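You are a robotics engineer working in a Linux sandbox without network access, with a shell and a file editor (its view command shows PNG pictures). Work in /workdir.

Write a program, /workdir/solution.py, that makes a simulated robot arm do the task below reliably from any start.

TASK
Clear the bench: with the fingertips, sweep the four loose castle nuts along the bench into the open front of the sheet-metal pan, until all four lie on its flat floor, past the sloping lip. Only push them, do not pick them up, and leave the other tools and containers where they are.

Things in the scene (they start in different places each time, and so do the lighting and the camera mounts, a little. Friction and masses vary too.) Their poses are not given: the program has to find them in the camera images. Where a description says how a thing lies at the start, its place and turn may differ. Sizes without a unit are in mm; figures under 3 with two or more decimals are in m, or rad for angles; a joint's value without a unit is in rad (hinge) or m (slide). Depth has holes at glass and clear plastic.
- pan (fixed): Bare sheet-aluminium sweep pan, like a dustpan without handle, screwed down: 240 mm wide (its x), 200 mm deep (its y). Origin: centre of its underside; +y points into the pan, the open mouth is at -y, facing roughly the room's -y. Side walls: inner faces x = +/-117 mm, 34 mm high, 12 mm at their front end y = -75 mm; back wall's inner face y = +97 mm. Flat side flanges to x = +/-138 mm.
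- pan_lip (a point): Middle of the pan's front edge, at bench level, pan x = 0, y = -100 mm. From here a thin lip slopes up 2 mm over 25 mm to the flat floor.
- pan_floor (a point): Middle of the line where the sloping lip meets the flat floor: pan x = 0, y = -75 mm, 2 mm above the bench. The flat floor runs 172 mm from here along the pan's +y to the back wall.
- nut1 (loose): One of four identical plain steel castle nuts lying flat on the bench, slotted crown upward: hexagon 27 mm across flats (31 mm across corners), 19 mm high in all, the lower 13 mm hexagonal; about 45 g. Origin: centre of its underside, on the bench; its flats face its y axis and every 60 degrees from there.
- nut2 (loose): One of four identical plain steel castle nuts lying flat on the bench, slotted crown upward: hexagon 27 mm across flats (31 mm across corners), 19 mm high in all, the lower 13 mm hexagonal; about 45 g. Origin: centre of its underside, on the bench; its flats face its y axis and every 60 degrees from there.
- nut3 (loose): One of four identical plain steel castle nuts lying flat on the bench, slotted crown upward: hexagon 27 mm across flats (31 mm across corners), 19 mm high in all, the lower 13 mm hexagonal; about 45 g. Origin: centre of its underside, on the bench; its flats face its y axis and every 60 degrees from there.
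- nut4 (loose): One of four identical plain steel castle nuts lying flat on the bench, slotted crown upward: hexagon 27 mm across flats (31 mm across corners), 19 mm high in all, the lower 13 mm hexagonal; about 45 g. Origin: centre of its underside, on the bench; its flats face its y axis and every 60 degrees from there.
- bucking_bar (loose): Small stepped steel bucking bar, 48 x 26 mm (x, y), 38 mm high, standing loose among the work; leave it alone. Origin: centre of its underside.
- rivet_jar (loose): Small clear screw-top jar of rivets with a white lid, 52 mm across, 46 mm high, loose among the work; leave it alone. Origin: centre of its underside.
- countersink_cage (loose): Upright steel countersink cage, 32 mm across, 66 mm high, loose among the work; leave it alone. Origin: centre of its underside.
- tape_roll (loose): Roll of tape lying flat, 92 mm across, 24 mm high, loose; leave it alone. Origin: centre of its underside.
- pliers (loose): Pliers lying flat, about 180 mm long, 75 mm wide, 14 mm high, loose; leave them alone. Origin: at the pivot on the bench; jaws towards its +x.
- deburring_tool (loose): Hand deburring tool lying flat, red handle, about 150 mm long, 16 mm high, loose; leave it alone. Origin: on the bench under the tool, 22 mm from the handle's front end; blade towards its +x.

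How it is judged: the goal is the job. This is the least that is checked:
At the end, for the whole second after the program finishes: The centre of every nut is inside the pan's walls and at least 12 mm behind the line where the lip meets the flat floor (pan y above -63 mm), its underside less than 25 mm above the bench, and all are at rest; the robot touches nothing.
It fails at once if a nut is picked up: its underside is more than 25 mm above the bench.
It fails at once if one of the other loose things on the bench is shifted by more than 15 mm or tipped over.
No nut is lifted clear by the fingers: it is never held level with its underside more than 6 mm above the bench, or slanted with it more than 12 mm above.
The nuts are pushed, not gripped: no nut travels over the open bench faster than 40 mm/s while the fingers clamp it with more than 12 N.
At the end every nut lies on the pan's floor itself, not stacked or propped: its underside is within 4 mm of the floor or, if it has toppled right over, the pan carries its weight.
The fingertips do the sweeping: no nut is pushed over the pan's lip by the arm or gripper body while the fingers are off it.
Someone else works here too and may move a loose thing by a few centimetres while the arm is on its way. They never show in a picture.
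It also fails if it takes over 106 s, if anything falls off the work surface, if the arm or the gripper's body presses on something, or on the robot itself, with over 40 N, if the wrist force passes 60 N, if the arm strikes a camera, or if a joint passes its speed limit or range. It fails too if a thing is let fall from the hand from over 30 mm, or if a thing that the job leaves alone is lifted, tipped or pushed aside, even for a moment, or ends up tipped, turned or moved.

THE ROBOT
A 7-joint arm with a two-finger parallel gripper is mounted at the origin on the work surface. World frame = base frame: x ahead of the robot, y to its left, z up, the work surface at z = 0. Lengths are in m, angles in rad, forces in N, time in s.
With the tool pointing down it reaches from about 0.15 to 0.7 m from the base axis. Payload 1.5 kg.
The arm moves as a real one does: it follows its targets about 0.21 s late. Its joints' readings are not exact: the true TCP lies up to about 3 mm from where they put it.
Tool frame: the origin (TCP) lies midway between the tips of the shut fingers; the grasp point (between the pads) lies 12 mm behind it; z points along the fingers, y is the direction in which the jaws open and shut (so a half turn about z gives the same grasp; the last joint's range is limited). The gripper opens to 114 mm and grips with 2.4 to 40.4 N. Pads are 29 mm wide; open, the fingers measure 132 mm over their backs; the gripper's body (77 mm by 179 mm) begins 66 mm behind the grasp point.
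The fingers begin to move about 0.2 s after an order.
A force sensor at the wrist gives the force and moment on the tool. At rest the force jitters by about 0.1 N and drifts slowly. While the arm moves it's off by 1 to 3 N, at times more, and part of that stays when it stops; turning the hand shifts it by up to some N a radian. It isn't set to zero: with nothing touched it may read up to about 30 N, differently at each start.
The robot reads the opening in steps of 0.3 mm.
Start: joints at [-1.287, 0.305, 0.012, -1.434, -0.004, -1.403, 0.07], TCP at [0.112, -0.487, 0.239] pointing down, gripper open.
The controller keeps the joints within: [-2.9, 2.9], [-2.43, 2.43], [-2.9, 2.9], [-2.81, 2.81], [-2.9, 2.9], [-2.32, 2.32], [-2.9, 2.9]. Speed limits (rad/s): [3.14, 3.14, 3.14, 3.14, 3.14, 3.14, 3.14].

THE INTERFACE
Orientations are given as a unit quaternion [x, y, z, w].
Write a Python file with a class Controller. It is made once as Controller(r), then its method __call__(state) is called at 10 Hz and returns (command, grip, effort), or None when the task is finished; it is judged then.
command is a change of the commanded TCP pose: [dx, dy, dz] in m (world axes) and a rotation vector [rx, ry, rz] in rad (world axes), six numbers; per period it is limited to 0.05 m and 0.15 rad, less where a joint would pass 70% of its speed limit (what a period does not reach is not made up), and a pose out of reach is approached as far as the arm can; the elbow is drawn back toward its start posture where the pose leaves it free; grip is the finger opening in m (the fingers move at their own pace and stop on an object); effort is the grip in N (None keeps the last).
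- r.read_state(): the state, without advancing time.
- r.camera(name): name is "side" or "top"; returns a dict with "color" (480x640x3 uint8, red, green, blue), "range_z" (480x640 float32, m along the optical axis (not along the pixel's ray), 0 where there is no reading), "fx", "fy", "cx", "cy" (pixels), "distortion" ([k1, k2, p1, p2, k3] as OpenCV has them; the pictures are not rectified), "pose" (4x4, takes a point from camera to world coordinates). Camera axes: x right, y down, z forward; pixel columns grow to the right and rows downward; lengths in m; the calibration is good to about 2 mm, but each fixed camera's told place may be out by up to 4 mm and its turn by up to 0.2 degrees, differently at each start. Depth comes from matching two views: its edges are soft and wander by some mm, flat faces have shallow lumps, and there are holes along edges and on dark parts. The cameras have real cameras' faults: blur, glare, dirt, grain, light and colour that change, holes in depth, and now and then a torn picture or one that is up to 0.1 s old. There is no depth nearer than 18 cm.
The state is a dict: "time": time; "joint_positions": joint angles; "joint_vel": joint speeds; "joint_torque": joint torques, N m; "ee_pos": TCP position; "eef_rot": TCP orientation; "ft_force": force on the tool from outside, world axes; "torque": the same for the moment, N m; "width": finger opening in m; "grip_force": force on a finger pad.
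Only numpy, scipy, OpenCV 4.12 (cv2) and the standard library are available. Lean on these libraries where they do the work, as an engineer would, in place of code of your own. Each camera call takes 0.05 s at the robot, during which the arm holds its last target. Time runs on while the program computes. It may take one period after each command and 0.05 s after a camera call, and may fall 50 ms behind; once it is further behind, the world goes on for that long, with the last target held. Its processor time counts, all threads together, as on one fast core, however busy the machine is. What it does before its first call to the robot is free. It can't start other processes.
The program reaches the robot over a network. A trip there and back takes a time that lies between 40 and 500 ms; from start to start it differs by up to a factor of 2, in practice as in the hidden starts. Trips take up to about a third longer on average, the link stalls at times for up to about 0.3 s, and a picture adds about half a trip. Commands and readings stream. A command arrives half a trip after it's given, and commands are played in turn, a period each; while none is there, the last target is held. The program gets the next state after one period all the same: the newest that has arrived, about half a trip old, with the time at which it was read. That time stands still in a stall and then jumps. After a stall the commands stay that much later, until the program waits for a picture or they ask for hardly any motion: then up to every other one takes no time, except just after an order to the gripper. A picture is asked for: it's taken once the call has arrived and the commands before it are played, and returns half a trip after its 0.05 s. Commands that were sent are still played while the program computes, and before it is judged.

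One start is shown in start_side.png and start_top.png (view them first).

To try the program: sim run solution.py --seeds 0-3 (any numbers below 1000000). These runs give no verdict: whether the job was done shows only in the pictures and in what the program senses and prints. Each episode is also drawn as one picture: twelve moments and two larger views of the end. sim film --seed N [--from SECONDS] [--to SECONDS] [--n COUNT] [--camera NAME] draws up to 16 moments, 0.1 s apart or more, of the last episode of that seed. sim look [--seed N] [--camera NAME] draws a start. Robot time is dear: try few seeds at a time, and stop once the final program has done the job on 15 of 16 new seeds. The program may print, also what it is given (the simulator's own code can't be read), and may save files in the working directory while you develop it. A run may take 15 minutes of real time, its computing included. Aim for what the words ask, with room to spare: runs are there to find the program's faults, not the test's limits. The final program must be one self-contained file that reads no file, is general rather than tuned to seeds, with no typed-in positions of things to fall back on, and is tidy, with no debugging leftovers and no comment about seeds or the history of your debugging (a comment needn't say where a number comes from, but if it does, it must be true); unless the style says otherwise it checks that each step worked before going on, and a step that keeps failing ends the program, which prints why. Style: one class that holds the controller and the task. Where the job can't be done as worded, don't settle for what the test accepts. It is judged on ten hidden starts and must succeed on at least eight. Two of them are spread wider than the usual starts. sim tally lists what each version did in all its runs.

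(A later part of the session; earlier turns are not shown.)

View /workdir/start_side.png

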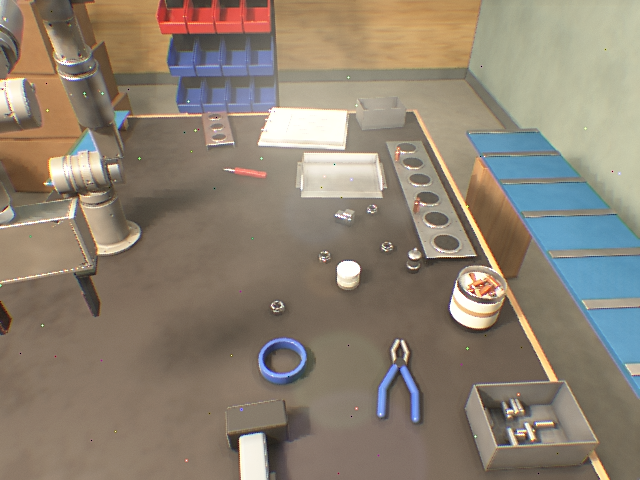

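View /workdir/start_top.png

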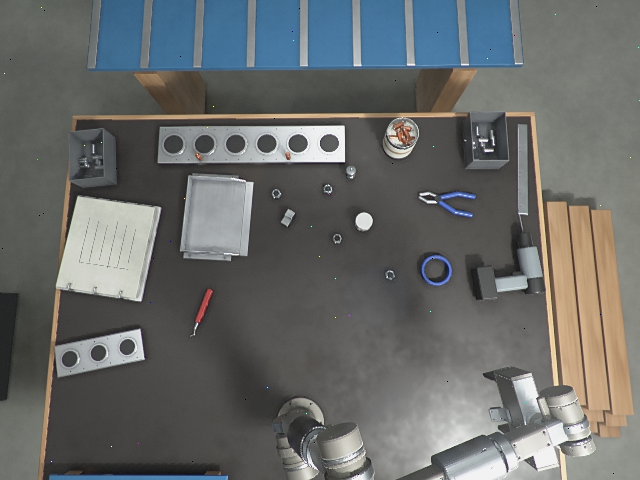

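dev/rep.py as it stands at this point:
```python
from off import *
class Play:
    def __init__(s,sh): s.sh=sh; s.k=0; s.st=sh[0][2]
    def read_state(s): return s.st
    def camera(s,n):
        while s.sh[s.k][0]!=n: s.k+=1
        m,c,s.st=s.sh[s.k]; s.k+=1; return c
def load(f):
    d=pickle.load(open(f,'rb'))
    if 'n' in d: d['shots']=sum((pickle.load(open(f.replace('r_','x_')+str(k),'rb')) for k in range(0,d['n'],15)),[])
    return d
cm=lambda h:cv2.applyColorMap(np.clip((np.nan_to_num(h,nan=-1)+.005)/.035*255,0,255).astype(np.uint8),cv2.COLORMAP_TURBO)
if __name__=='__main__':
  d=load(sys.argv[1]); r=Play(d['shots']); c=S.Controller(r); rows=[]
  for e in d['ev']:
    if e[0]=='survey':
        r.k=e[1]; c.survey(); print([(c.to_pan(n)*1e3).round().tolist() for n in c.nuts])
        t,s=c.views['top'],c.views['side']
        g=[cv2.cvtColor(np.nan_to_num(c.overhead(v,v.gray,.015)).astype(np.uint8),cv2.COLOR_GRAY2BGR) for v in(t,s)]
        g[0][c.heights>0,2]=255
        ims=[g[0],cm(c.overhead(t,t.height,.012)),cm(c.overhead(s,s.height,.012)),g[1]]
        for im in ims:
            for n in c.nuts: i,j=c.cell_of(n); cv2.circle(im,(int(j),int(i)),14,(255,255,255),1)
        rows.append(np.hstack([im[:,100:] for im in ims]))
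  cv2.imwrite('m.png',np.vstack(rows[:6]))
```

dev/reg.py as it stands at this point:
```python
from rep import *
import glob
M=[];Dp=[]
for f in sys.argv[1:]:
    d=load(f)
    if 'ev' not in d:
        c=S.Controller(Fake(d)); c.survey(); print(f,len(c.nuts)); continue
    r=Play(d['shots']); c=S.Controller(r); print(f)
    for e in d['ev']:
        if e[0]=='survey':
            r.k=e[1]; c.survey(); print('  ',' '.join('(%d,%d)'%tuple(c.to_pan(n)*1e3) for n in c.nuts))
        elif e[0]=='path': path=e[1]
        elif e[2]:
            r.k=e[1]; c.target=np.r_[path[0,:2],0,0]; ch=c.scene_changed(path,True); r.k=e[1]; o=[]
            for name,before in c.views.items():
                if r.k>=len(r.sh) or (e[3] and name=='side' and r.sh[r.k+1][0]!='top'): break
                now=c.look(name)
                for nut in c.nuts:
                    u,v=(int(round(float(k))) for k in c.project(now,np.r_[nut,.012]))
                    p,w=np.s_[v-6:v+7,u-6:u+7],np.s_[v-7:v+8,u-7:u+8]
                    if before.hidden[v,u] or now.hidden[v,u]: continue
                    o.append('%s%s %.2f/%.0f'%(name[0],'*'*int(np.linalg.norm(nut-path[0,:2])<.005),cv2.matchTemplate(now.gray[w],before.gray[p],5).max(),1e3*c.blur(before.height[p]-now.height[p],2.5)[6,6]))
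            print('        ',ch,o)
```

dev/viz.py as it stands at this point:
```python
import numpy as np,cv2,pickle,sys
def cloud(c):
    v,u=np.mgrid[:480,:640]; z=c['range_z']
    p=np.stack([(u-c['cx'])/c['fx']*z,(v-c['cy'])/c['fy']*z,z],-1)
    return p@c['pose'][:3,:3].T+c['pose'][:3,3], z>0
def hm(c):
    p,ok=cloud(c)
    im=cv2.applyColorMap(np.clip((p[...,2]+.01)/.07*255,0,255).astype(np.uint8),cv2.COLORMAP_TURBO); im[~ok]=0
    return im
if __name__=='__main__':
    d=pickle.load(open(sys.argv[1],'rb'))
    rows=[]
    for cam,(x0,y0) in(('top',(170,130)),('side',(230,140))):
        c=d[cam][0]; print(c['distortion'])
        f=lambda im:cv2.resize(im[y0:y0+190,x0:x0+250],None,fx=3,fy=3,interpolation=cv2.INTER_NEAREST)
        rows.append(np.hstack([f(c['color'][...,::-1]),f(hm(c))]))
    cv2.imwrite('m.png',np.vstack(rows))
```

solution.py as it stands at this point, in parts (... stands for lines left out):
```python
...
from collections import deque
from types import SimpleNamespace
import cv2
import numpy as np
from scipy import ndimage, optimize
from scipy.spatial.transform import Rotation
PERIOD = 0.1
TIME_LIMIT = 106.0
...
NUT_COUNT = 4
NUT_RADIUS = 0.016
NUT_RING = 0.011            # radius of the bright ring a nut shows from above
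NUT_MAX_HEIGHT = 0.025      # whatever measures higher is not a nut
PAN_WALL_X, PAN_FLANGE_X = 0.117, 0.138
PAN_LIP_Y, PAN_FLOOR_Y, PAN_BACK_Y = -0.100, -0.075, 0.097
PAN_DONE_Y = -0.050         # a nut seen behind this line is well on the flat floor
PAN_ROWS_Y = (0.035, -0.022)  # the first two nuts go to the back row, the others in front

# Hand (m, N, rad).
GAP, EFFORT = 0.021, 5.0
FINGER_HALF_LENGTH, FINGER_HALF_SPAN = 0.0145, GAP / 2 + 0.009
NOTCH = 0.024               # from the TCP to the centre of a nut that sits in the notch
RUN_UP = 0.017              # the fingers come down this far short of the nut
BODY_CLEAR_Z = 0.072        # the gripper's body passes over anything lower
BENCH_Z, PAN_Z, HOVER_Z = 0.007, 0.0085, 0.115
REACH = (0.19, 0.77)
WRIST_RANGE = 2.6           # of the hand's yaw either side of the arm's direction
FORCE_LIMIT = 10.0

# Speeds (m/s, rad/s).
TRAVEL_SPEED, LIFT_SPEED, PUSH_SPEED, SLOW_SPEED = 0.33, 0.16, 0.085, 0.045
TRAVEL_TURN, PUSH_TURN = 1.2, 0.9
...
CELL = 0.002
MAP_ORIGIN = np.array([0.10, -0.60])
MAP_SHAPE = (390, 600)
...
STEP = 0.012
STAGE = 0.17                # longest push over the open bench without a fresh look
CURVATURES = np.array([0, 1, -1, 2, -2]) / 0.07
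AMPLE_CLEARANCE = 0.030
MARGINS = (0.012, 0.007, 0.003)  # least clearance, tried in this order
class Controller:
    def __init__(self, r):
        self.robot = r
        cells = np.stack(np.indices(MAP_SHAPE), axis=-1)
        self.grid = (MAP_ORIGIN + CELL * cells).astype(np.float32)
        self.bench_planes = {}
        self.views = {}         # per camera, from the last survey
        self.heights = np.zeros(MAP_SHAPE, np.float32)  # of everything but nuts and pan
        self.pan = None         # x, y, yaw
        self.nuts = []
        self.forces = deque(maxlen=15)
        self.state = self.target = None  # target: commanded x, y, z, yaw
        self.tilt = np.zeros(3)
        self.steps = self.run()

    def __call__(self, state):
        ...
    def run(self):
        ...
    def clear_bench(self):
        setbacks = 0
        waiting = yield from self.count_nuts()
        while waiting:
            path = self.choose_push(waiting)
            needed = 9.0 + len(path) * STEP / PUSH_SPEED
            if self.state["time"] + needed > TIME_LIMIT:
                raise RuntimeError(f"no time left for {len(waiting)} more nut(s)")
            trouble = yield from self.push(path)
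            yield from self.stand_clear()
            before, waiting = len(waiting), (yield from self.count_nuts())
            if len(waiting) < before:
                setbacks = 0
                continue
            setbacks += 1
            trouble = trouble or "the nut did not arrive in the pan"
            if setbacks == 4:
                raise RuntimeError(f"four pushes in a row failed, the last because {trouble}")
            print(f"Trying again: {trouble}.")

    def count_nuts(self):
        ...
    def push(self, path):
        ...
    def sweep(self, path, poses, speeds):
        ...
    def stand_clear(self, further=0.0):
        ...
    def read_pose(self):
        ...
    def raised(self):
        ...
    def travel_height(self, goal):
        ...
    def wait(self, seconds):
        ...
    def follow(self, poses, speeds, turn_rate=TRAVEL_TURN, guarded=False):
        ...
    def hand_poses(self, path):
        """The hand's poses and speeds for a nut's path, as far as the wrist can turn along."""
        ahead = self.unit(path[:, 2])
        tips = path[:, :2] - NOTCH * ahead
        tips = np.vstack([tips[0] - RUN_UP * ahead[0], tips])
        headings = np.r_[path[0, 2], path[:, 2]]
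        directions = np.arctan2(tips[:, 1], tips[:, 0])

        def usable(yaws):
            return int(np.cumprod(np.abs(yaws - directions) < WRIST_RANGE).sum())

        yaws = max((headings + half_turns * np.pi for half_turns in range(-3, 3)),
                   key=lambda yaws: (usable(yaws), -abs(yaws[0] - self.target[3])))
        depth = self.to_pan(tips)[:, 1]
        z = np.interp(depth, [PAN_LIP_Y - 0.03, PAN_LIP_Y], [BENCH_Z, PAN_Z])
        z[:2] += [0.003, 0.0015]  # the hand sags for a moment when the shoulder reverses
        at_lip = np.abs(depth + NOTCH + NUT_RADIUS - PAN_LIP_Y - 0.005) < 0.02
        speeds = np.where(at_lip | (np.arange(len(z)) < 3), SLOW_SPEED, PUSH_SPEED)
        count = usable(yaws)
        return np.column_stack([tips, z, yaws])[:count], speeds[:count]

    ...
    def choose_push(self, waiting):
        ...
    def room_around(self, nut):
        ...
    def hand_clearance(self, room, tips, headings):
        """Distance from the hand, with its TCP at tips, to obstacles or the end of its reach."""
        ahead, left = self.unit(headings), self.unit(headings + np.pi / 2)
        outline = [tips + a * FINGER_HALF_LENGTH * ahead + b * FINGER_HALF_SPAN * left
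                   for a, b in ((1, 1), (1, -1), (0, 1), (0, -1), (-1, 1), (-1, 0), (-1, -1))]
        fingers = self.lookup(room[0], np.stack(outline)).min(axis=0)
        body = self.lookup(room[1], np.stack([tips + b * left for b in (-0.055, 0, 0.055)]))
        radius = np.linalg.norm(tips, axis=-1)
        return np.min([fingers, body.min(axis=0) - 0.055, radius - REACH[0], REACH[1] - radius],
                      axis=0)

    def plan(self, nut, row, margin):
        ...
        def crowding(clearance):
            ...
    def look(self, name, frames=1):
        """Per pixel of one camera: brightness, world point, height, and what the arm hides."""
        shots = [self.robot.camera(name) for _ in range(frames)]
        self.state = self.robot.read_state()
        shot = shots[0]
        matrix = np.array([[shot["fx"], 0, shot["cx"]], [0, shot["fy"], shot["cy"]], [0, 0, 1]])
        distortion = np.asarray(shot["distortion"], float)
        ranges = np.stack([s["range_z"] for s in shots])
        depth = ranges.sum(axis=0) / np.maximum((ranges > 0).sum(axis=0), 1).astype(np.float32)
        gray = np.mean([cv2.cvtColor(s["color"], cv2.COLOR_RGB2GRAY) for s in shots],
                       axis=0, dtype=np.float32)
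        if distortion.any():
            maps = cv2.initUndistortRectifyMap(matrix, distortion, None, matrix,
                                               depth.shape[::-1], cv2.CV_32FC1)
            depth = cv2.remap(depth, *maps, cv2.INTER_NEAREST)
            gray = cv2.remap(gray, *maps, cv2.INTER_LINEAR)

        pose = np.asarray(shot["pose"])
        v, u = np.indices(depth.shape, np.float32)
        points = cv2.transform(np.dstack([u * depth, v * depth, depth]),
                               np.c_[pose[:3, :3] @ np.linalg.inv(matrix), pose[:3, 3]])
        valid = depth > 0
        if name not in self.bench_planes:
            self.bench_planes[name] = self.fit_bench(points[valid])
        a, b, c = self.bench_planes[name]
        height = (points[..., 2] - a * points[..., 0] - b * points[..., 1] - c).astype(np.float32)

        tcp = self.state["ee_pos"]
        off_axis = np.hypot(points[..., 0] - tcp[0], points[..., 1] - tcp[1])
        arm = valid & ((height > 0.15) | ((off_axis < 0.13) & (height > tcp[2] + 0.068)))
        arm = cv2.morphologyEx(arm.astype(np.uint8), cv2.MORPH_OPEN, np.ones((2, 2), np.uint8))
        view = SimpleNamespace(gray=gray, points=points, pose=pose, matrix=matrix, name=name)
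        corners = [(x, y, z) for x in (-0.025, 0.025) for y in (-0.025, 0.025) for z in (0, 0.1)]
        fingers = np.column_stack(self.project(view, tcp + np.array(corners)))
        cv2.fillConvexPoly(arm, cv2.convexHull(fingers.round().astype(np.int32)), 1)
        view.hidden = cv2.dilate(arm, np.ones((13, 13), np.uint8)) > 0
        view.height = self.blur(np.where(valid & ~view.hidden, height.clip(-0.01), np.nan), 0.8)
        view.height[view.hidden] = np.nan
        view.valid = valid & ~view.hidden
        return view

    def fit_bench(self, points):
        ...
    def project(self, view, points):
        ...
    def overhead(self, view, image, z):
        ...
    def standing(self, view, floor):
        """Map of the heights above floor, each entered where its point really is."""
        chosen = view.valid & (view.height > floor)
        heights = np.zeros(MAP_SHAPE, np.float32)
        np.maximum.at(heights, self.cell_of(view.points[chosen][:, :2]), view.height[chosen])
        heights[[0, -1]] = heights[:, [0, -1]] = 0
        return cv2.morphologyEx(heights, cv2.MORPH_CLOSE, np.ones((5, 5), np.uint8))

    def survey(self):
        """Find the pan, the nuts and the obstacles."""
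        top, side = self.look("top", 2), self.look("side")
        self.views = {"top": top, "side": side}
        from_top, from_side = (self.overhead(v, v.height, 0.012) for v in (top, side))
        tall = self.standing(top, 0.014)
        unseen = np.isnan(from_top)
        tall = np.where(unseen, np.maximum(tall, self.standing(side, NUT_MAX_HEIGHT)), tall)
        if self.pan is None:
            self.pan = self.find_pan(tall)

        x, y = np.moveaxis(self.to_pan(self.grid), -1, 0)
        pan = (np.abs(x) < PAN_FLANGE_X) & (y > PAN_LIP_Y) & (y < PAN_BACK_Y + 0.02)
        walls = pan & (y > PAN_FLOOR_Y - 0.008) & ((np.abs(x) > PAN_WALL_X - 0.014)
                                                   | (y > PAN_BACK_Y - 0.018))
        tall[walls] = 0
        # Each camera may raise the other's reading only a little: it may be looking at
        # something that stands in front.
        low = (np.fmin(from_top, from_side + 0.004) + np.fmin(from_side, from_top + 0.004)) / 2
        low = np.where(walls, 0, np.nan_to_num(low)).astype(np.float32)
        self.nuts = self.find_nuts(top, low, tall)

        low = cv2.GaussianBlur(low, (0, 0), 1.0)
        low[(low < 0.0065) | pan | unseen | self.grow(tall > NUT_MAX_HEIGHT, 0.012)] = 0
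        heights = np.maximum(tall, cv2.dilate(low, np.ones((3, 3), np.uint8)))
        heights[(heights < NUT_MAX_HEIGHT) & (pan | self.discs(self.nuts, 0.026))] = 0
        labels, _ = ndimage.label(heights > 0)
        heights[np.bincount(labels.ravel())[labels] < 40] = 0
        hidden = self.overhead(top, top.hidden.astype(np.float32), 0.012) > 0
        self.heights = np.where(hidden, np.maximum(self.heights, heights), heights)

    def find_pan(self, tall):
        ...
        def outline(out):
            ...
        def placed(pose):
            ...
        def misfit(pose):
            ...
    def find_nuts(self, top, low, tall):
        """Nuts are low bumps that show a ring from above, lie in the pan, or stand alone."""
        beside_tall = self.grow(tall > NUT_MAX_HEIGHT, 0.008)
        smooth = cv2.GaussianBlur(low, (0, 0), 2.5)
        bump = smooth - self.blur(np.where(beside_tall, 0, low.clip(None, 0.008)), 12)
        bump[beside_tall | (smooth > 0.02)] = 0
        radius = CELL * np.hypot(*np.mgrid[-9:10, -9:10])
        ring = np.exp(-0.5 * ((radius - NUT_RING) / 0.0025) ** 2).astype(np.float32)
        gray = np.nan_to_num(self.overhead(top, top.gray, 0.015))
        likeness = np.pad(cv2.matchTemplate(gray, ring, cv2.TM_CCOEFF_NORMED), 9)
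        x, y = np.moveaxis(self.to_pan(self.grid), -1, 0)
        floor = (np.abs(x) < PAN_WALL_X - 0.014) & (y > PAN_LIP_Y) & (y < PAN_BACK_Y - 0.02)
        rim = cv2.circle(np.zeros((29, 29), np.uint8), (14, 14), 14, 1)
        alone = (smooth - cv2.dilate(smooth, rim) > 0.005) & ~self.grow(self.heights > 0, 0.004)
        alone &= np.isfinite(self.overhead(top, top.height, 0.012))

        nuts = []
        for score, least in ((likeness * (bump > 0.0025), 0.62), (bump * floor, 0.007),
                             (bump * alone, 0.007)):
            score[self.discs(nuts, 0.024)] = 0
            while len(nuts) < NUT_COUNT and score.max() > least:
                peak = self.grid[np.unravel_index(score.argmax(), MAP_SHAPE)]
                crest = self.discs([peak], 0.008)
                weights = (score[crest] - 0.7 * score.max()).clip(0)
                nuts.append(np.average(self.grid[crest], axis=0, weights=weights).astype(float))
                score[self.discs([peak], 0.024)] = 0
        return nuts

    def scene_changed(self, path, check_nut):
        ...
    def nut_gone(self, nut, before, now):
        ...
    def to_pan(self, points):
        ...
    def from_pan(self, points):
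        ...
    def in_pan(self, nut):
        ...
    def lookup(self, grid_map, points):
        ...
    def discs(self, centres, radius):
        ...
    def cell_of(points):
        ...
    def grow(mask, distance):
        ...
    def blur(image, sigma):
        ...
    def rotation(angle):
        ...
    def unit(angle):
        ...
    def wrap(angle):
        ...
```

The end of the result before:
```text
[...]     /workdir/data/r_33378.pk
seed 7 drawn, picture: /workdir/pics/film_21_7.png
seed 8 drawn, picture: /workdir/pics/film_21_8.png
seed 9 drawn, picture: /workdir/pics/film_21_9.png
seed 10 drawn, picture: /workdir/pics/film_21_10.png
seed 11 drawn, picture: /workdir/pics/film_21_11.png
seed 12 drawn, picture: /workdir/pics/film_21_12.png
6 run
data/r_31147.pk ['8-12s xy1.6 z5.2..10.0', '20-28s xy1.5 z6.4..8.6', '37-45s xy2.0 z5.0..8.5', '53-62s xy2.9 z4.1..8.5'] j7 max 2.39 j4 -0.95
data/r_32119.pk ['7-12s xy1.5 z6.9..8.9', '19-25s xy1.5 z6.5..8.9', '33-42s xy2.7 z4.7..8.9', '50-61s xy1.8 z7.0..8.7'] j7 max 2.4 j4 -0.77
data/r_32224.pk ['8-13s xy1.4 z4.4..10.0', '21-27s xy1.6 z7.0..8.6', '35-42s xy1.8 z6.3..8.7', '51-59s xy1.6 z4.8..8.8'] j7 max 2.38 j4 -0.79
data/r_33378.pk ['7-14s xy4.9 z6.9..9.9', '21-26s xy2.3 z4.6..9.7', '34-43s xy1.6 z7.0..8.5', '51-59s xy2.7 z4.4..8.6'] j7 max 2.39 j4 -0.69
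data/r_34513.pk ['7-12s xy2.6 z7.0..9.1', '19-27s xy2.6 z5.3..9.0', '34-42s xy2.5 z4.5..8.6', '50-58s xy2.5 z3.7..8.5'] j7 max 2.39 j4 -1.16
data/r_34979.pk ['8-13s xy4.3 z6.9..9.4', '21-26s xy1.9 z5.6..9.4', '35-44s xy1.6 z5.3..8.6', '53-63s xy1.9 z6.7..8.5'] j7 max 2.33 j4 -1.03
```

```bash
cd /workdir; cat > dev/ana.py <<'E'
from rep import *
ims=[]
for f in sys.argv[1:]:
    d=load(f); r=Play(d['shots']); c=S.Controller(r); path=None; offs=[]; first=None
    for e in d['ev']:
        if e[0]=='path': path=e[1]
        if e[0]=='survey':
            r.k=e[1]; c.survey(); t=c.views['top']; g=np.nan_to_num(c.overhead(t,t.gray,.016))
            if first is None: first=g; h0=c.heights.copy(); continue
            rad=np.hypot(*np.mgrid[-6:7,-6:7])*2; k=np.where(rad<6.5,-1.,np.where((rad>8)&(rad<12.5),1.,0)); k[k>0]/=(k>0).sum(); k[k<0]/=(k<0).sum()
            sc=cv2.filter2D(g,-1,k)*c.discs([path[-1,:2]],.016); pk=c.grid[np.unravel_index(sc.argmax(),sc.shape)]; m=c.discs([pk],.005)
            p=np.average(c.grid[m],axis=0,weights=(sc[m]-.6*sc.max()).clip(0)); offs.append((p-path[-1,:2])*1e3)
    pl=c.bench_planes
    print(f,'hole-plan',np.round(offs).astype(int).tolist(),'mean',np.mean(offs,0).round(1),'tilt*h',(pl['top'][:2]*1280).round(1),'z',round(pl['top']@[.55,0,1]*1e3,1))
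    n=lambda a:np.clip((a-cv2.GaussianBlur(a,(0,0),15))/ (cv2.GaussianBlur(a,(0,0),15)+20)*90+90,0,255).astype(np.uint8)
    ims.append(cv2.resize(np.dstack([n(g),n(g),n(first)])[90:370,40:480],None,fx=1.5,fy=1.5))
ims+=[ims[0]*0]*3
cv2.imwrite('m.png',np.vstack([np.hstack(ims[k:k+3]) for k in range(0,len(ims)-3,3)]))
E
python3 dev/ana.py data/r_*;python3 dev/reg.py data/r_* | grep -E "True|False"
```

View /workdir/m.png

```text
data/r_31147.pk hole-plan [[-2, 0], [-3, 0], [-1, 0], [-1, -1]] mean [-1.5 -0.3] tilt*h [ 4.2 -0.4] z -4.3
data/r_32119.pk hole-plan [[-9, -3], [-7, 0], [-7, -2], [-9, -2]] mean [-7.9 -1.9] tilt*h [-1.6 -0.3] z -1.8
data/r_32224.pk hole-plan [[4, 0], [2, -1], [1, 0], [4, 0]] mean [2.7 0. ] tilt*h [1.4 0.2] z 3.8
data/r_33378.pk hole-plan [[-2, 4], [0, 0], [-1, 0], [0, 2]] mean [-0.7  1.4] tilt*h [2.8 3.6] z -0.4
data/r_34513.pk hole-plan [[-1, -1], [-1, -4], [0, -5], [-1, -4]] mean [-1.  -3.1] tilt*h [0.6 1. ] z 0.0
data/r_34979.pk hole-plan [[-2, 3], [0, -1], [1, 0], [-1, 2]] mean [-0.4  0.9] tilt*h [0.6 3.4] z -6.0
         False ['t 1.00/1', 't 0.99/-1', 't 0.99/1', 's 0.97/-1', 's 0.97/1', 's 0.97/0', 's* 1.00/1']
         False ['t 0.98/0', 't 0.99/1', 's 0.99/-1', 's* 1.00/-2', 's 0.98/1']
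         False ['t 0.99/2', 't 0.99/-1', 's 0.98/0', 's* 1.00/0', 's 0.98/1']
         False ['t 0.99/3', 't 0.98/1', 't 0.99/-2', 's* 0.99/-0']
         False ['t 0.91/-0', 't 0.97/-2', 't 0.95/-3', 's 0.98/-1', 's 0.92/2', 's 0.98/-1', 's* 0.89/-2']
         False ['t 0.97/1', 't 1.00/1', 't 0.99/-2', 's* 0.99/-2', 's 1.00/1', 's 0.98/-1']
         False ['t 0.98/1', 't 0.95/-1', 't 0.97/-1', 's* 0.95/2', 's 0.99/0', 's 0.91/-0', 's 0.96/2']
         False ['t 0.92/2', 't 0.98/-1', 't 0.98/0', 's* 0.95/0', 's 0.90/1', 's 0.87/-0', 's 0.93/2']
         False ['t 0.21/10', 't 0.94/-1', 's 0.33/11', 's 0.99/-0', 's 1.00/-3', 's* 1.00/-1']
         False ['t 0.86/1', 't 0.82/-1', 't 0.89/-3', 's 0.98/1', 's* 0.99/-0', 's 0.95/2']
         False ['t 0.91/-0', 't 0.97/-0', 't 0.96/-2', 's 1.00/1', 's* 0.95/3', 's 0.99/0']
         False ['t 0.96/3', 't 0.84/2', 't 0.97/0', 's* 1.00/0', 's 0.75/-1', 's 0.82/0']
         False ['t 1.00/1', 't 1.00/-0', 't* 0.99/0', 't 0.99/1', 's 1.00/-1', 's 1.00/-1', 's* 0.99/-0', 's 0.99/1']
         False ['t 0.99/-0', 't 0.99/-2', 't 0.99/-1', 's 0.99/-2', 's 0.99/-2', 's* 1.00/1', 's 1.00/1']
         False ['t 1.00/-3', 't 1.00/0', 't 0.96/2', 's* 0.99/-2', 's 1.00/-2']
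         False ['t 0.96/3', 't 0.96/1', 't 0.99/0', 's* 1.00/1', 's 0.95/-3', 's 0.99/-0', 's 0.99/-2']
         False ['t 0.91/0', 't 0.97/1', 't 0.97/3', 's* 0.94/-1', 's 0.97/-1', 's 0.98/-2', 's 0.98/0']
         False ['t 1.00/1', 't 0.98/-2', 's 0.99/1', 's 1.00/1', 's* 0.99/-3', 's 1.00/-1']
         False ['t 0.98/2', 't 1.00/1', 's 0.98/-2', 's* 1.00/-1']
         False ['t 0.98/-0', 't 1.00/-2', 't 0.99/-2', 's* 0.99/2', 's 0.97/2', 's 0.98/3', 's 1.00/1']
         False ['t 0.97/-2', 't 0.81/-2', 't 1.00/-0', 's 0.97/1', 's 0.66/-2', 's 0.99/0', 's* 1.00/-0']
         False ['t 0.97/1', 't 0.95/-0', 't 0.99/-2', 's 0.95/-1', 's 0.96/-0', 's* 0.98/0']
         False ['t 1.00/1', 't 0.96/-0', 's* 0.93/1', 's 0.95/-1', 's 0.99/-2', 's 0.90/0']
         False ['t 0.96/1', 't 0.99/2', 't 0.93/-2', 's* 0.95/1', 's 0.94/0']
```

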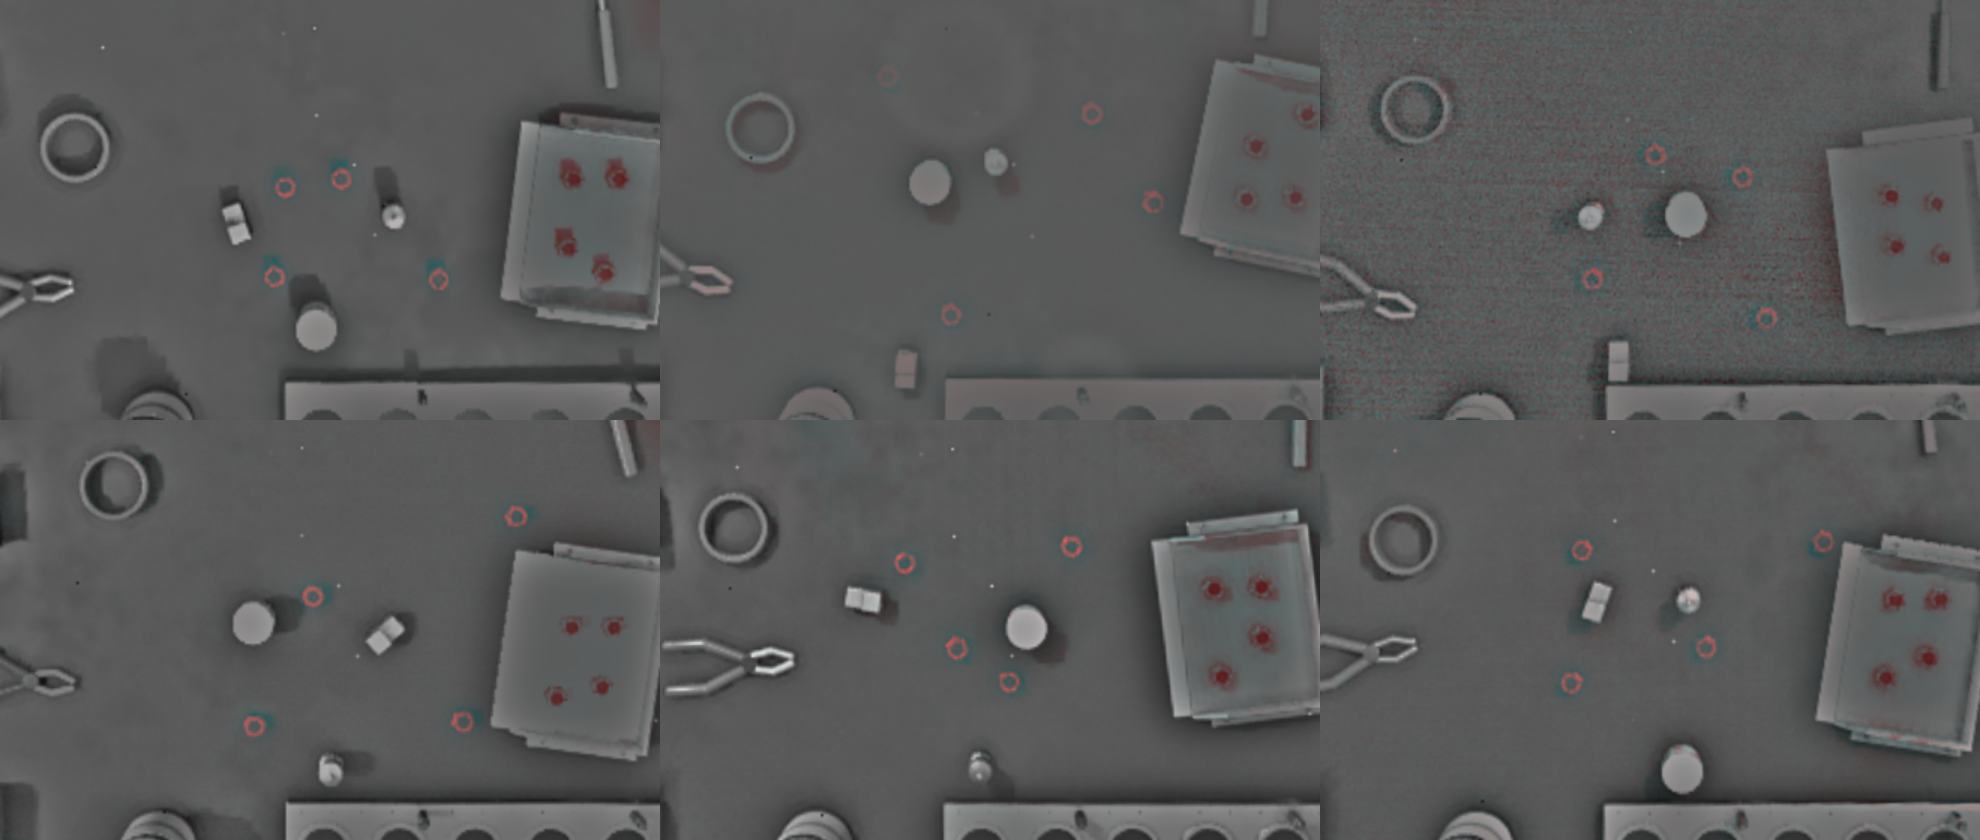

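```bash
cd /workdir; cat > dev/ana2.py <<'E'
from rep import *
for f in sys.argv[1:]:
    d=load(f); r=Play(d['shots']); c=S.Controller(r); c.survey(); t,s=c.views['top'],c.views['side']
    A,B=[np.nan_to_num(c.overhead(v,v.height,.012)) for v in(t,s)]
    o=[]
    for n in c.nuts:
        q=[]
        for h in(A,B):
            m=c.discs([n],.024); w=(cv2.GaussianBlur(h,(0,0),2)[m]); w=(w-.5*w.max()).clip(0); q.append(np.average(c.grid[m],axis=0,weights=w)-n)
        o.append(np.r_[q[0],q[1]]*1e3)
    print(f,'top bump-ring, side bump-ring',np.median(o,0).round(1),np.round(o)[:,2].tolist())
E
python3 dev/ana2.py data/r_*
cat > dev/mc.py <<'E'
import sys,time,numpy as np,cv2
sys.path.insert(0,'/workdir'); import solution as S
from multiprocessing import Pool
def one(seed):
    g=np.random.default_rng(seed); c=S.Controller(None); c.target=np.array([.4,.3,.1,-1.5]); c.pan=np.array([g.uniform(.52,.63),g.uniform(.13,.34),g.uniform(-.35,.35)])
    H=c.heights; H[(c.grid[...,0]>.775)&(c.grid[...,1]>-.13)&(c.grid[...,1]<.47)]=.025; H[c.discs([np.array([.79,-.3])],.056)]=.11
    H[c.discs([np.array([.41,-.39])],.048)]=.024; H[c.discs([np.array([.64,-.38])],.015)]=.01
    it=[]
    for r,h in[(.016,0)]*4+[(.029,.046),(.019,.066),(.027,.038)]:
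        while 1:
            p=np.array([g.uniform(.38,.73 if h==0 else .76),g.uniform(-.31,.2)]); x,y=c.to_pan(p)
            if y<-.1-r-(.003 if h==0 else .03) and (h>0 or np.hypot(*p)<.735) and all(np.linalg.norm(p-q)>r+rq+.022 for q,rq,_ in it) and not H[c.discs([p],r+.02)].any(): break
        it.append((p,r,h))
    for p,r,h in it[4:]: H[c.discs([p],r)]=h
    c.nuts=[p for p,_,_ in it[:4]]; w=list(c.nuts); cl=[]; t0=time.process_time(); cut=0; L=0
    while w:
        try: p=c.choose_push(w)
        except RuntimeError: return seed,None,time.process_time()-t0,0,0
        n=min(w,key=lambda n:np.linalg.norm(n-p[0,:2])); room=c.room_around(n); L+=len(p)
        cl.append(c.hand_clearance(room,p[:,:2]-S.NOTCH*c.unit(p[:,2]),p[:,2]).min()); cut+=len(c.hand_poses(p)[0])<=len(p)
        w=[x for x in w if x is not n]; c.nuts=[x for x in c.nuts if x is not n]+[p[-1,:2]]
    return seed,min(cl),time.process_time()-t0,cut,L
if __name__=='__main__':
    cv2.setNumThreads(1)
    R=Pool(4).map(one,range(400)); ok=[r for r in R if r[1] is not None]
    print('fail',[r[0] for r in R if r[1] is None]); print('clear pct',np.percentile([r[1] for r in ok],[0,2,5,25,50]).round(4),'time',np.percentile([r[2] for r in R],[50,95,99,100]).round(2),'cut',sum(r[3] for r in ok),'len',np.percentile([r[4] for r in ok],[50,95,100]))
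E
OMP_NUM_THREADS=1 python3 dev/mc.py
```

```text
data/r_31147.pk top bump-ring, side bump-ring [-1.4 -0.9 -3.3 -0.1] [-4.0, -3.0, -1.0, -6.0]
data/r_32119.pk top bump-ring, side bump-ring [ 0.1  0.5  6.7 -0.2] [8.0, 8.0, 6.0, 4.0]
data/r_32224.pk top bump-ring, side bump-ring [ 2.5 -0.3 -7.6 -1.4] [-7.0, -6.0, -10.0, -9.0]
data/r_33378.pk top bump-ring, side bump-ring [-2.3  2.2 -6.1  4.9] [-7.0, -7.0, -6.0, -0.0]
data/r_34513.pk top bump-ring, side bump-ring [ 0.   2.7 -0.8  1.2] [-4.0, -1.0, 1.0, -1.0]
data/r_34979.pk top bump-ring, side bump-ring [-0.4 -1.9 -0.2  4.8] [1.0, -1.0, 1.0, -4.0]
fail [6, 13, 16, 22, 23, 25, 27, 39, 44, 46, 51, 66, 67, 75, 84, 93, 97, 104, 119, 129, 130, 135, 139, 142, 152, 155, 159, 162, 168, 178, 187, 189, 191, 202, 203, 208, 217, 219, 223, 231, 234, 247, 250, 259, 264, 269, 276, 284, 285, 288, 289, 293, 294, 295, 303, 304, 307, 316, 317, 324, 329, 339, 342, 349, 351, 353, 375, 399]
clear pct [0.004  0.012  0.0126 0.0156 0.0196] time [0.24 0.34 0.44 0.95] cut 7 len [122.5  163.45 189.  ]
```

```bash
cd /workdir; python3 - <<'E'
s=open('dev/mc.py').read()
s=s.replace("except RuntimeError: return seed,None,time.process_time()-t0,0,0","""except RuntimeError:
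            im=np.dstack([(c.room_around(None)[0]==0)*120]*3).astype(np.uint8); im[abs(np.linalg.norm(c.grid,axis=-1)-S.REACH[1])<.001]=(255,0,0); im[c.discs(w,.016)]=(0,255,0)
            return seed,None,time.process_time()-t0,im[100:370,100:500],0""")
s+="""    F=[r[3] for r in R if r[1] is None]; F=(F+[F[0]*0]*30)[:30]; cv2.imwrite('m.png',np.vstack([np.hstack(F[k:k+5]) for k in range(0,30,5)]))
"""
open('dev/mc.py','w').write(s)
E
OMP_NUM_THREADS=1 python3 dev/mc.py >/dev/null
```

View /workdir/m.png

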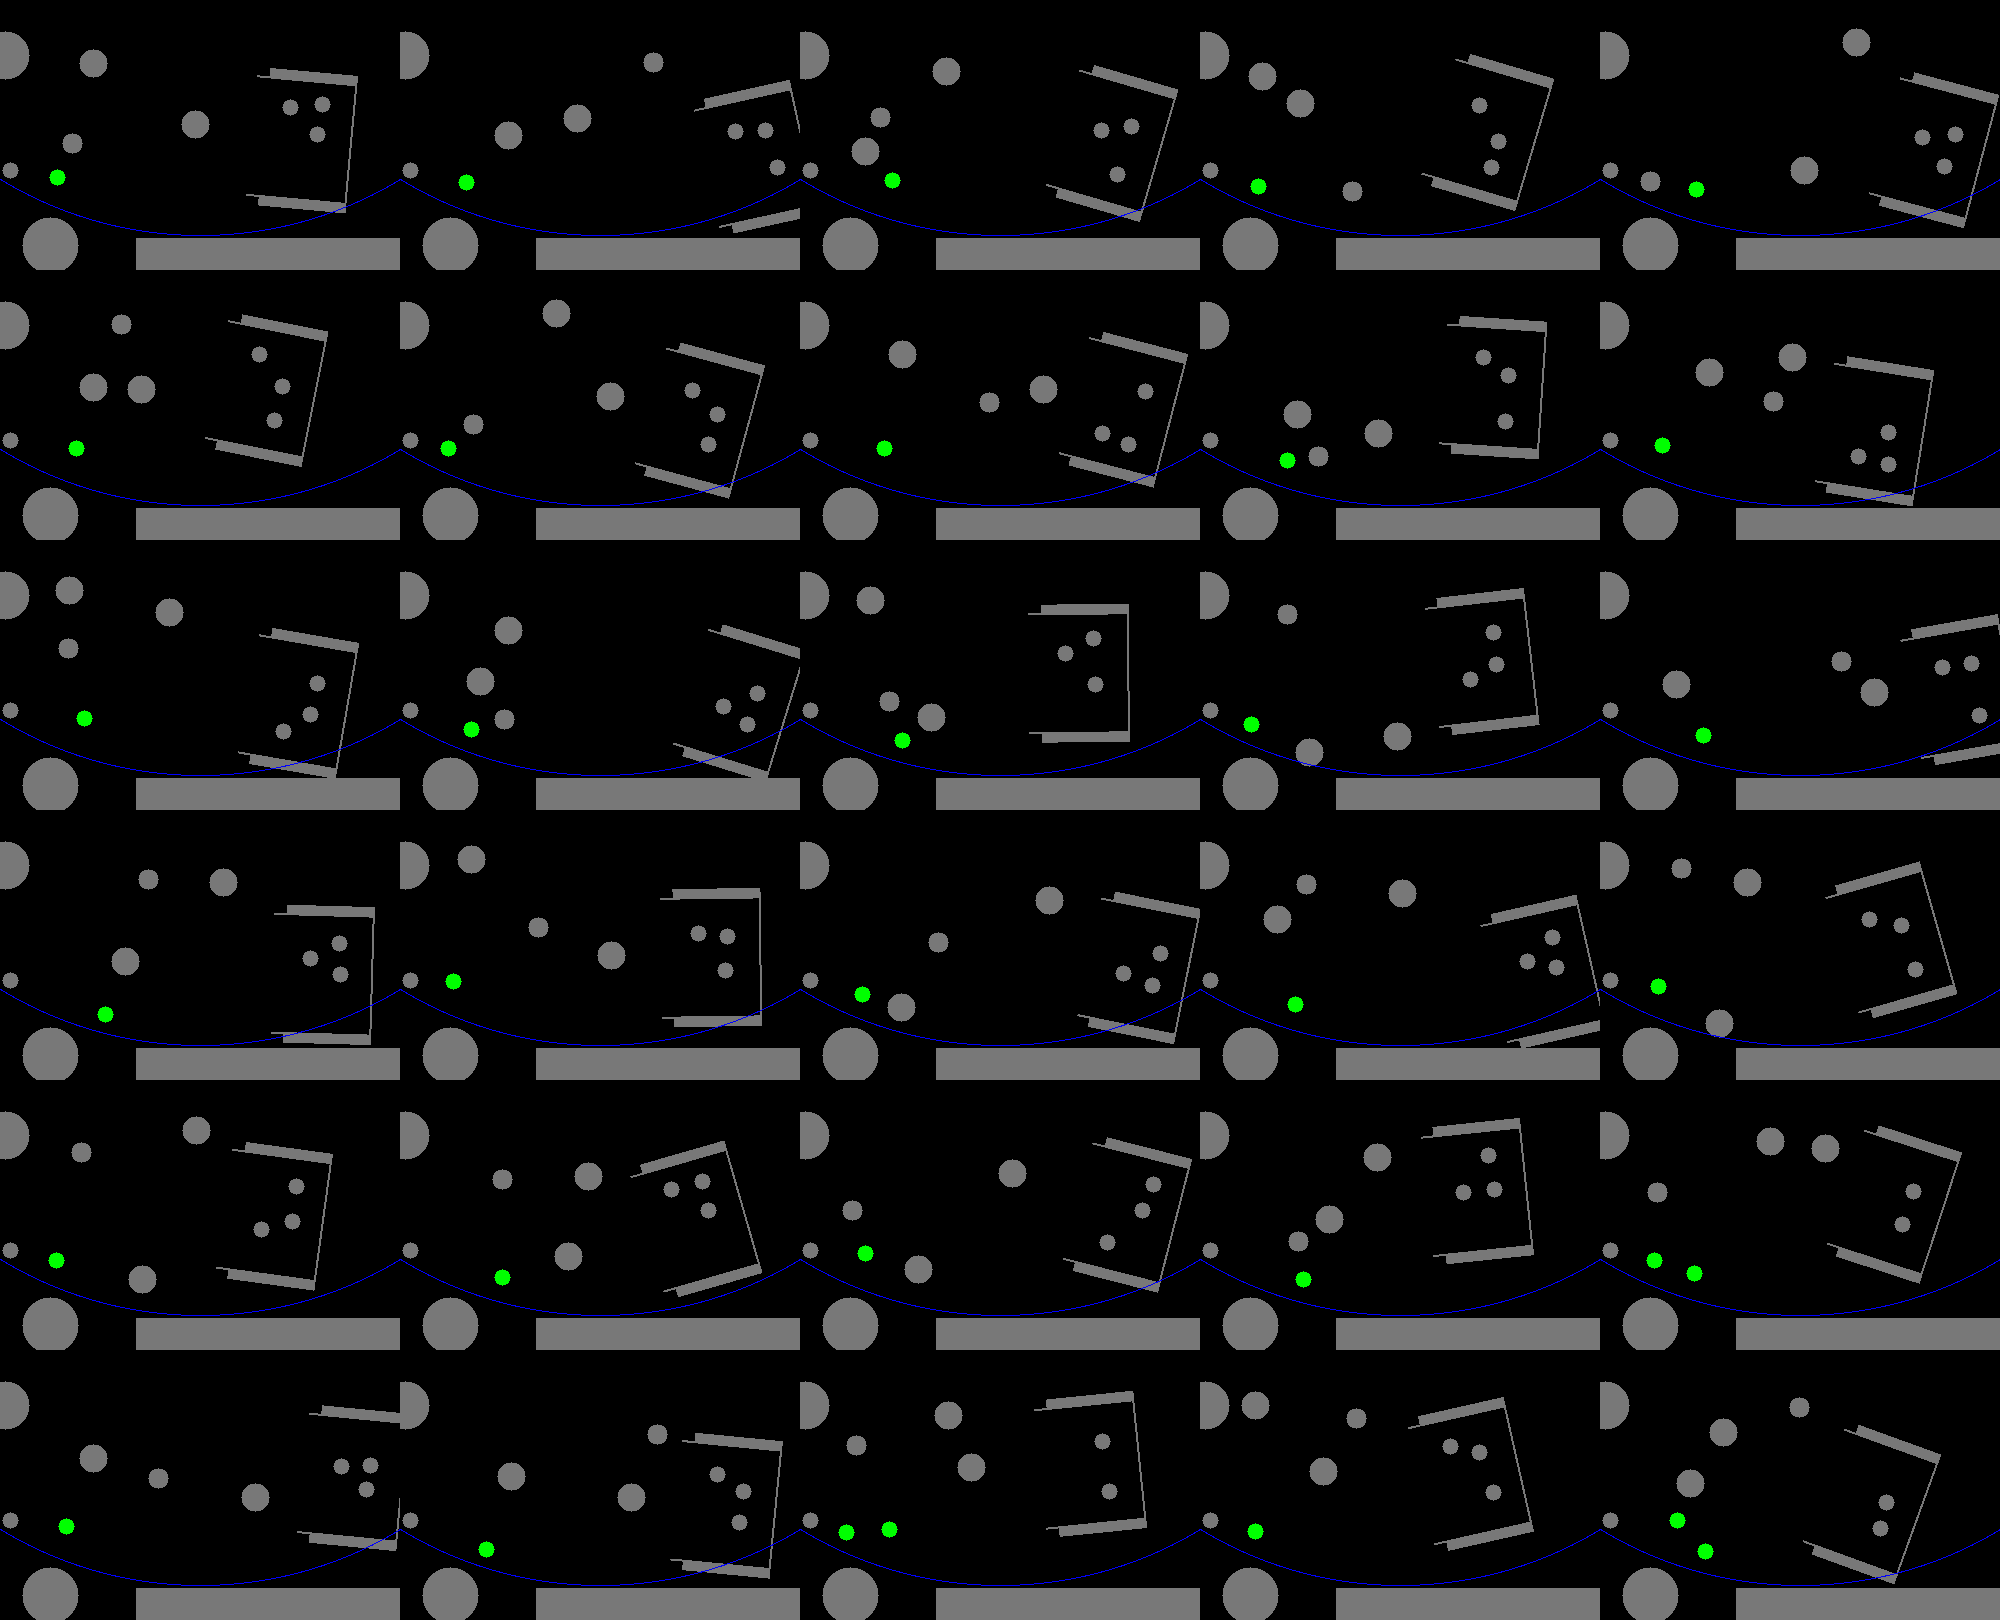

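```bash
cd /workdir; cat > dev/body.py <<'E'
from rep import *
from viz import cloud
from scipy.spatial.transform import Rotation as R
import glob
for f in glob.glob('data/s[1-4].pk'):
    c=S.Controller(Fake(pickle.load(open(f,'rb')))); c.survey(); m=(c.heights>S.BODY_CLEAR_Z)&(c.grid[...,0]>.6)&(abs(c.grid[...,1]+.3)<.15); print(c.grid[m].min(0),c.grid[m].max(0),np.percentile(c.heights[m],[20,50,90]))
log,pics=pickle.load(open('data/probe.pk','rb')); P=[]
for st,t,s in pics[1:]:
    for cam in(s,):
        p,ok=cloud(cam); z=cam['range_z']; ok&=(cv2.dilate(z,np.ones((3,3)))-cv2.erode(z,np.ones((3,3))))<.012
        q=R.from_quat(st['eef_rot']).inv().apply(p[ok]-st['ee_pos']); q[:,2]*=-1
        P.append(q[(abs(q[:,:2])<.12).all(1)&(q[:,2]>-.01)&(q[:,2]<.2)])
P=np.vstack(P); im=np.full((660,2200,3),255,np.uint8)
for k,(a,b) in enumerate(((0,2),(1,2),(0,1))):
    u=(P[:,a]*3000+360+730*k).astype(int); v=(630-P[:,b]*3000 if b==2 else 330+P[:,b]*2500).astype(int).clip(0,659); im[v,u]=0
    for g in range(-120,121,20): im[::4,g*3+360+730*k]=(0,0,255)
for g in range(0,201,20): im[630-g*3,:1460:4]=(255,0,0)
cv2.imwrite('m.png',im)
E
python3 dev/body.py
```

View /workdir/m.png

```text
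[ 0.802 -0.362] [ 0.878 -0.26 ] [0.08740318 0.09083982 0.09301148]
[ 0.8   -0.364] [ 0.878 -0.268] [0.08745106 0.09005708 0.09418522]
[ 0.794 -0.354] [ 0.878 -0.256] [0.0876228  0.09092991 0.09434472]
[ 0.798 -0.364] [ 0.878 -0.266] [0.08756704 0.09018212 0.09356162]
```

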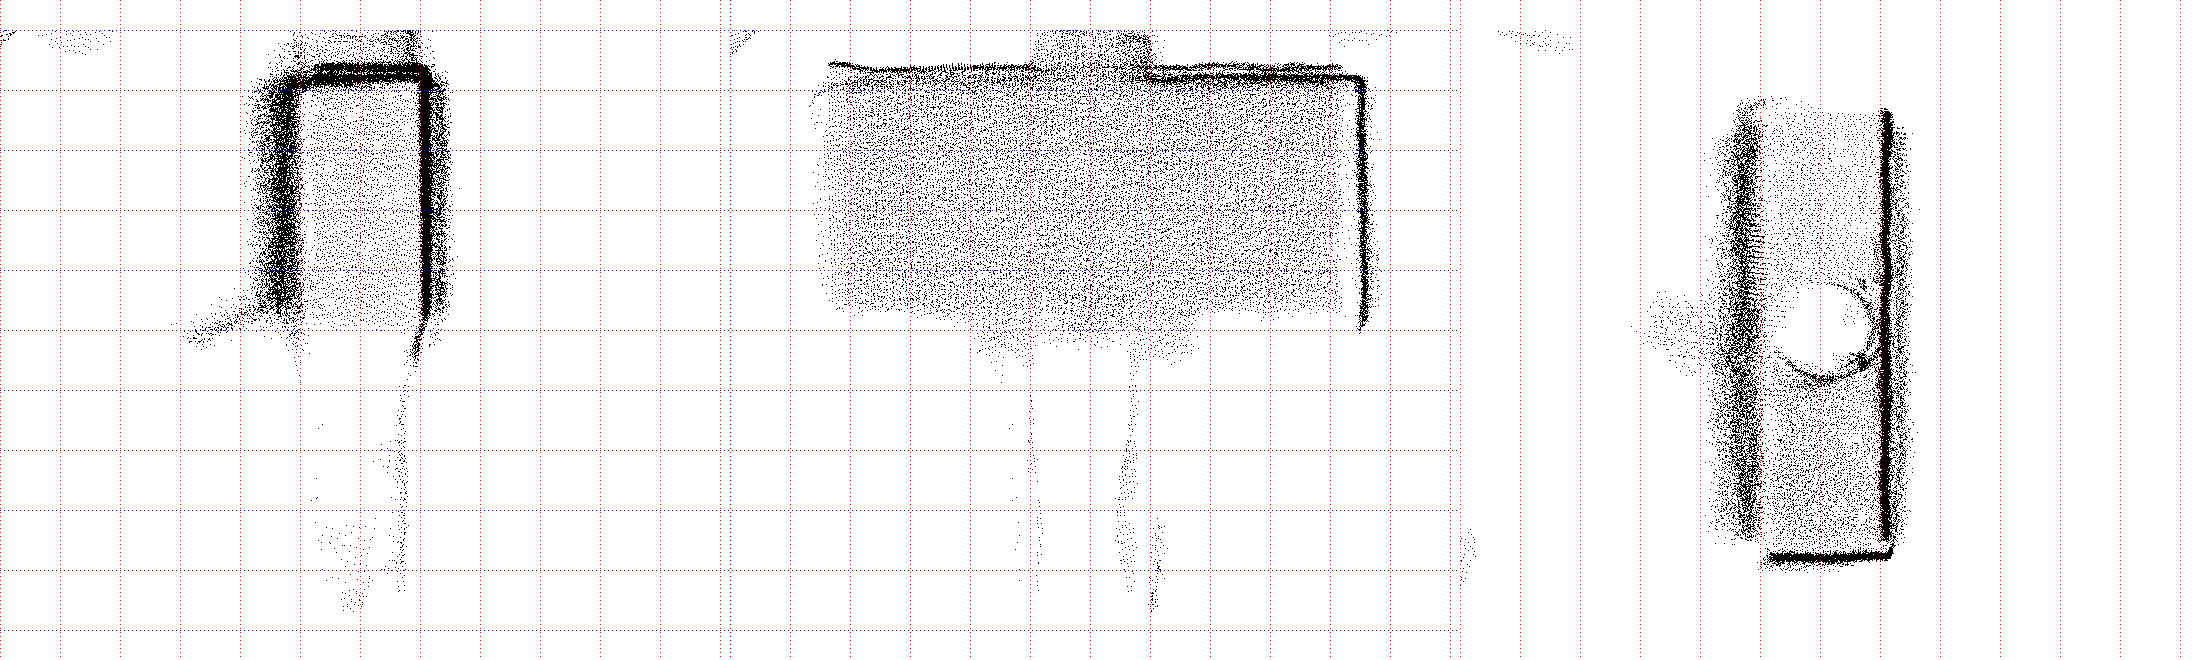

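```bash
cd /workdir; python3 - <<'E'
s=open('solution.py').read()
def rep(a,b):
    global s
    assert s.count(a)==1,a
    s=s.replace(a,b)
rep('''        body = self.lookup(room[1], np.stack([tips + b * left for b in (-0.055, 0, 0.055)]))
        radius = np.linalg.norm(tips, axis=-1)
        return np.min([fingers, body.min(axis=0) - 0.055, radius - REACH[0], REACH[1] - radius],
                      axis=0)''','''        body = [self.lookup(room[1], tips + offset * left) - size for offset, size in BODY_DISCS]
        radius = np.linalg.norm(tips, axis=-1)
        return np.min([fingers, *body, radius - REACH[0], REACH[1] - radius], axis=0)''')
rep('''BENCH_Z, PAN_Z''' + ''', HOVER_Z =''','''BODY_DISCS = ((-0.066, 0.035), (0, 0.056), (0.066, 0.035))  # its outline: sideways offset, radius
BENCH_Z, PAN_Z, HOVER_Z =''')
rep('''        self.bench_planes = {}
''','''        self.bench_planes = {}
        self.shifts = {"top": np.zeros(2), "side": np.zeros(2)}  # added to the told places
''')
rep('''        pose = np.asarray(shot["pose"])
''','''        pose = np.array(shot["pose"], float)
        pose[:2, 3] += self.shifts[name]
''')
rep('''        setbacks = 0
        waiting = yield''','''        self.align_cameras()
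        setbacks = 0
        waiting = yield''')
rep('''    def survey(self):''','''    def align_cameras(self):
        """Each camera's told place is a few mm out: make the two agree halfway on the nuts."""
        self.survey()
        side = self.views["side"]
        heights = self.blur(self.overhead(side, side.height, 0.012), 2)
        offsets = []
        for nut in self.nuts:
            near = self.discs([nut], 0.024)
            peak = heights[near].max()
            if 0.007 < peak < 0.02:
                weights = (heights[near] - peak / 2).clip(0)
                offsets.append(np.average(self.grid[near], axis=0, weights=weights) - nut)
        if len(offsets) >= 2:
            half = np.median(offsets, axis=0) / 2
            self.shifts = {"top": half, "side": -half}
            self.pan[:2] += half

    def survey(self):''')
rep('''        for score, least in ((likeness * (bump > 0.0025), 0.62), (bump * floor, 0.007),
                             (bump * alone, 0.007)):
''','''        likeness *= bump > 0.0025
        surest_first = ((likeness, 0.72), (bump * floor, 0.007), (likeness, 0.6),
                        (bump * alone, 0.007))
        for score, least in surest_first:
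''')
rep('''        nuts = []
        likeness *= bump > 0.0025
''','''        likeness *= bump > 0.0025
''')
rep('''        for score, least in surest_first:''','''        nuts = []
        for score, least in surest_first:''')
open('solution.py','w').write(s)
E
sed -i 's/\[.79,-.3\]/[.85,-.31]/' dev/mc.py; OMP_NUM_THREADS=1 python3 dev/mc.py
python3 dev/reg.py data/s?.pk old/r_* data/r_* | grep -vE "True|False" | awk '{print NF}' | sort | uniq -c
cat solution.py dev/wrap.py > dev/t.py; cp dev/t.py dev/t2.py; cat >> dev/t2.py <<'E'
_B2=Controller
class Controller(_B2):
    def choose_push(s,w):
        if len(w)==4: return s.plan(min(w,key=lambda n:np.linalg.norm(s.to_pan(n)-[-.142,-.332])),.035,.012)
        return super().choose_push(w)
E
mv data/r_* data/x_* old/; sim run dev/t2.py --seeds 9-9; sim run dev/t.py --seeds 11-11; python3 dev/ana.py data/r_32119.pk
```

```text
fail []
clear pct [0.004  0.012  0.0128 0.016  0.0196] time [0.26 0.35 0.43 0.59] cut 6 len [123.   163.05 188.  ]
      8 1
      8 2
     40 4
seed 9: ran (72.01 s, 0.98 s of it while the program computed)
  peaks (forces smoothed over 0.04 s; joint_speed as a share of its limit): {'wrist_N': 1.7, 'joint_speed': 0.31}; upsets: ['nut1 was moved 22 mm at 4.9 s']
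  printed:
    1.3 nuts(pan mm) (11,-434) (-142,-332) (-100,-219) (90,-209)
    2.9 nuts(pan mm) (11,-434) (-142,-332) (-100,-220) (90,-209)
       6.2 changed True
    9.7 nuts(pan mm) (12,-434) (-162,-340) (-100,-219) (90,-210)
    Trying again: something was moved.
    26.8 nuts(pan mm) (12,-434) (-100,-220) (91,-210) (-54,30)
       push (91,-210)->(33,34) clear 39 head 106..116
    40.0 nuts(pan mm) (12,-434) (-100,-220) (-55,32) (32,34)
       push (-100,-220)->(-38,-27) clear 30 head 66..86
    52.7 nuts(pan mm) (12,-434) (-41,-28) (-54,32) (30,32)
       push (12,-434)->(22,-27) clear 30 head 86..96
    69.8 nuts(pan mm) (-43,-31) (18,-27) (-53,32) (32,34)
    Done: all four nuts lie on the pan's floor.
    /workdir/data/r_32224.pk
seed 9 drawn, picture: /workdir/pics/film_22_9.png
1 run
seed 11: ran (67.33 s, 0.9 s of it while the program computed)
  peaks (forces smoothed over 0.04 s; joint_speed as a share of its limit): {'wrist_N': 2.01, 'joint_speed': 0.38}
  printed:
    1.1 nuts(pan mm) (-10,-531) (284,-384) (-17,-254) (82,-149)
    2.5 nuts(pan mm) (-10,-530) (283,-384) (-17,-254) (81,-149)
       push (81,-149)->(43,38) clear 30 head 88..98
    15.6 nuts(pan mm) (-11,-531) (283,-384) (-17,-254) (40,32)
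       push (-17,-254)->(-67,29) clear 32 head 88..88
    28.5 nuts(pan mm) (-10,-531) (283,-384) (37,35) (-70,25)
       push (283,-384)->(62,-25) clear 19 head 88..127
    45.9 nuts(pan mm) (-10,-531) (57,-29) (38,36) (-71,27)
       push (-10,-531)->(-10,-27) clear 32 head 78..78
    65.2 nuts(pan mm) (56,-27) (-15,-32) (38,33) (-73,27)
    Done: all four nuts lie on the pan's floor.
    /workdir/data/r_32119.pk
seed 11 drawn, picture: /workdir/pics/film_23_11.png
1 run
Traceback (most recent call last):
  File "/workdir/dev/mc.py", line 29, in <module>
    F=[r[3] for r in R if r[1] is None]; F=(F+[F[0]*0]*30)[:30]; cv2.imwrite('m.png',np.vstack([np.hstack(F[k:k+5]) for k in range(0,30,5)]))
                                               ~^^^
IndexError: list index out of range
Traceback (most recent call last):
  File "/workdir/dev/ana.py", line 11, in <module>
    sc=cv2.filter2D(g,-1,k)*c.discs([path[-1,:2]],.016); pk=c.grid[np.unravel_index(sc.argmax(),sc.shape)]; m=c.discs([pk],.005)
                                     ~~~~^^^^^^^
TypeError: 'NoneType' object is not subscriptable
```

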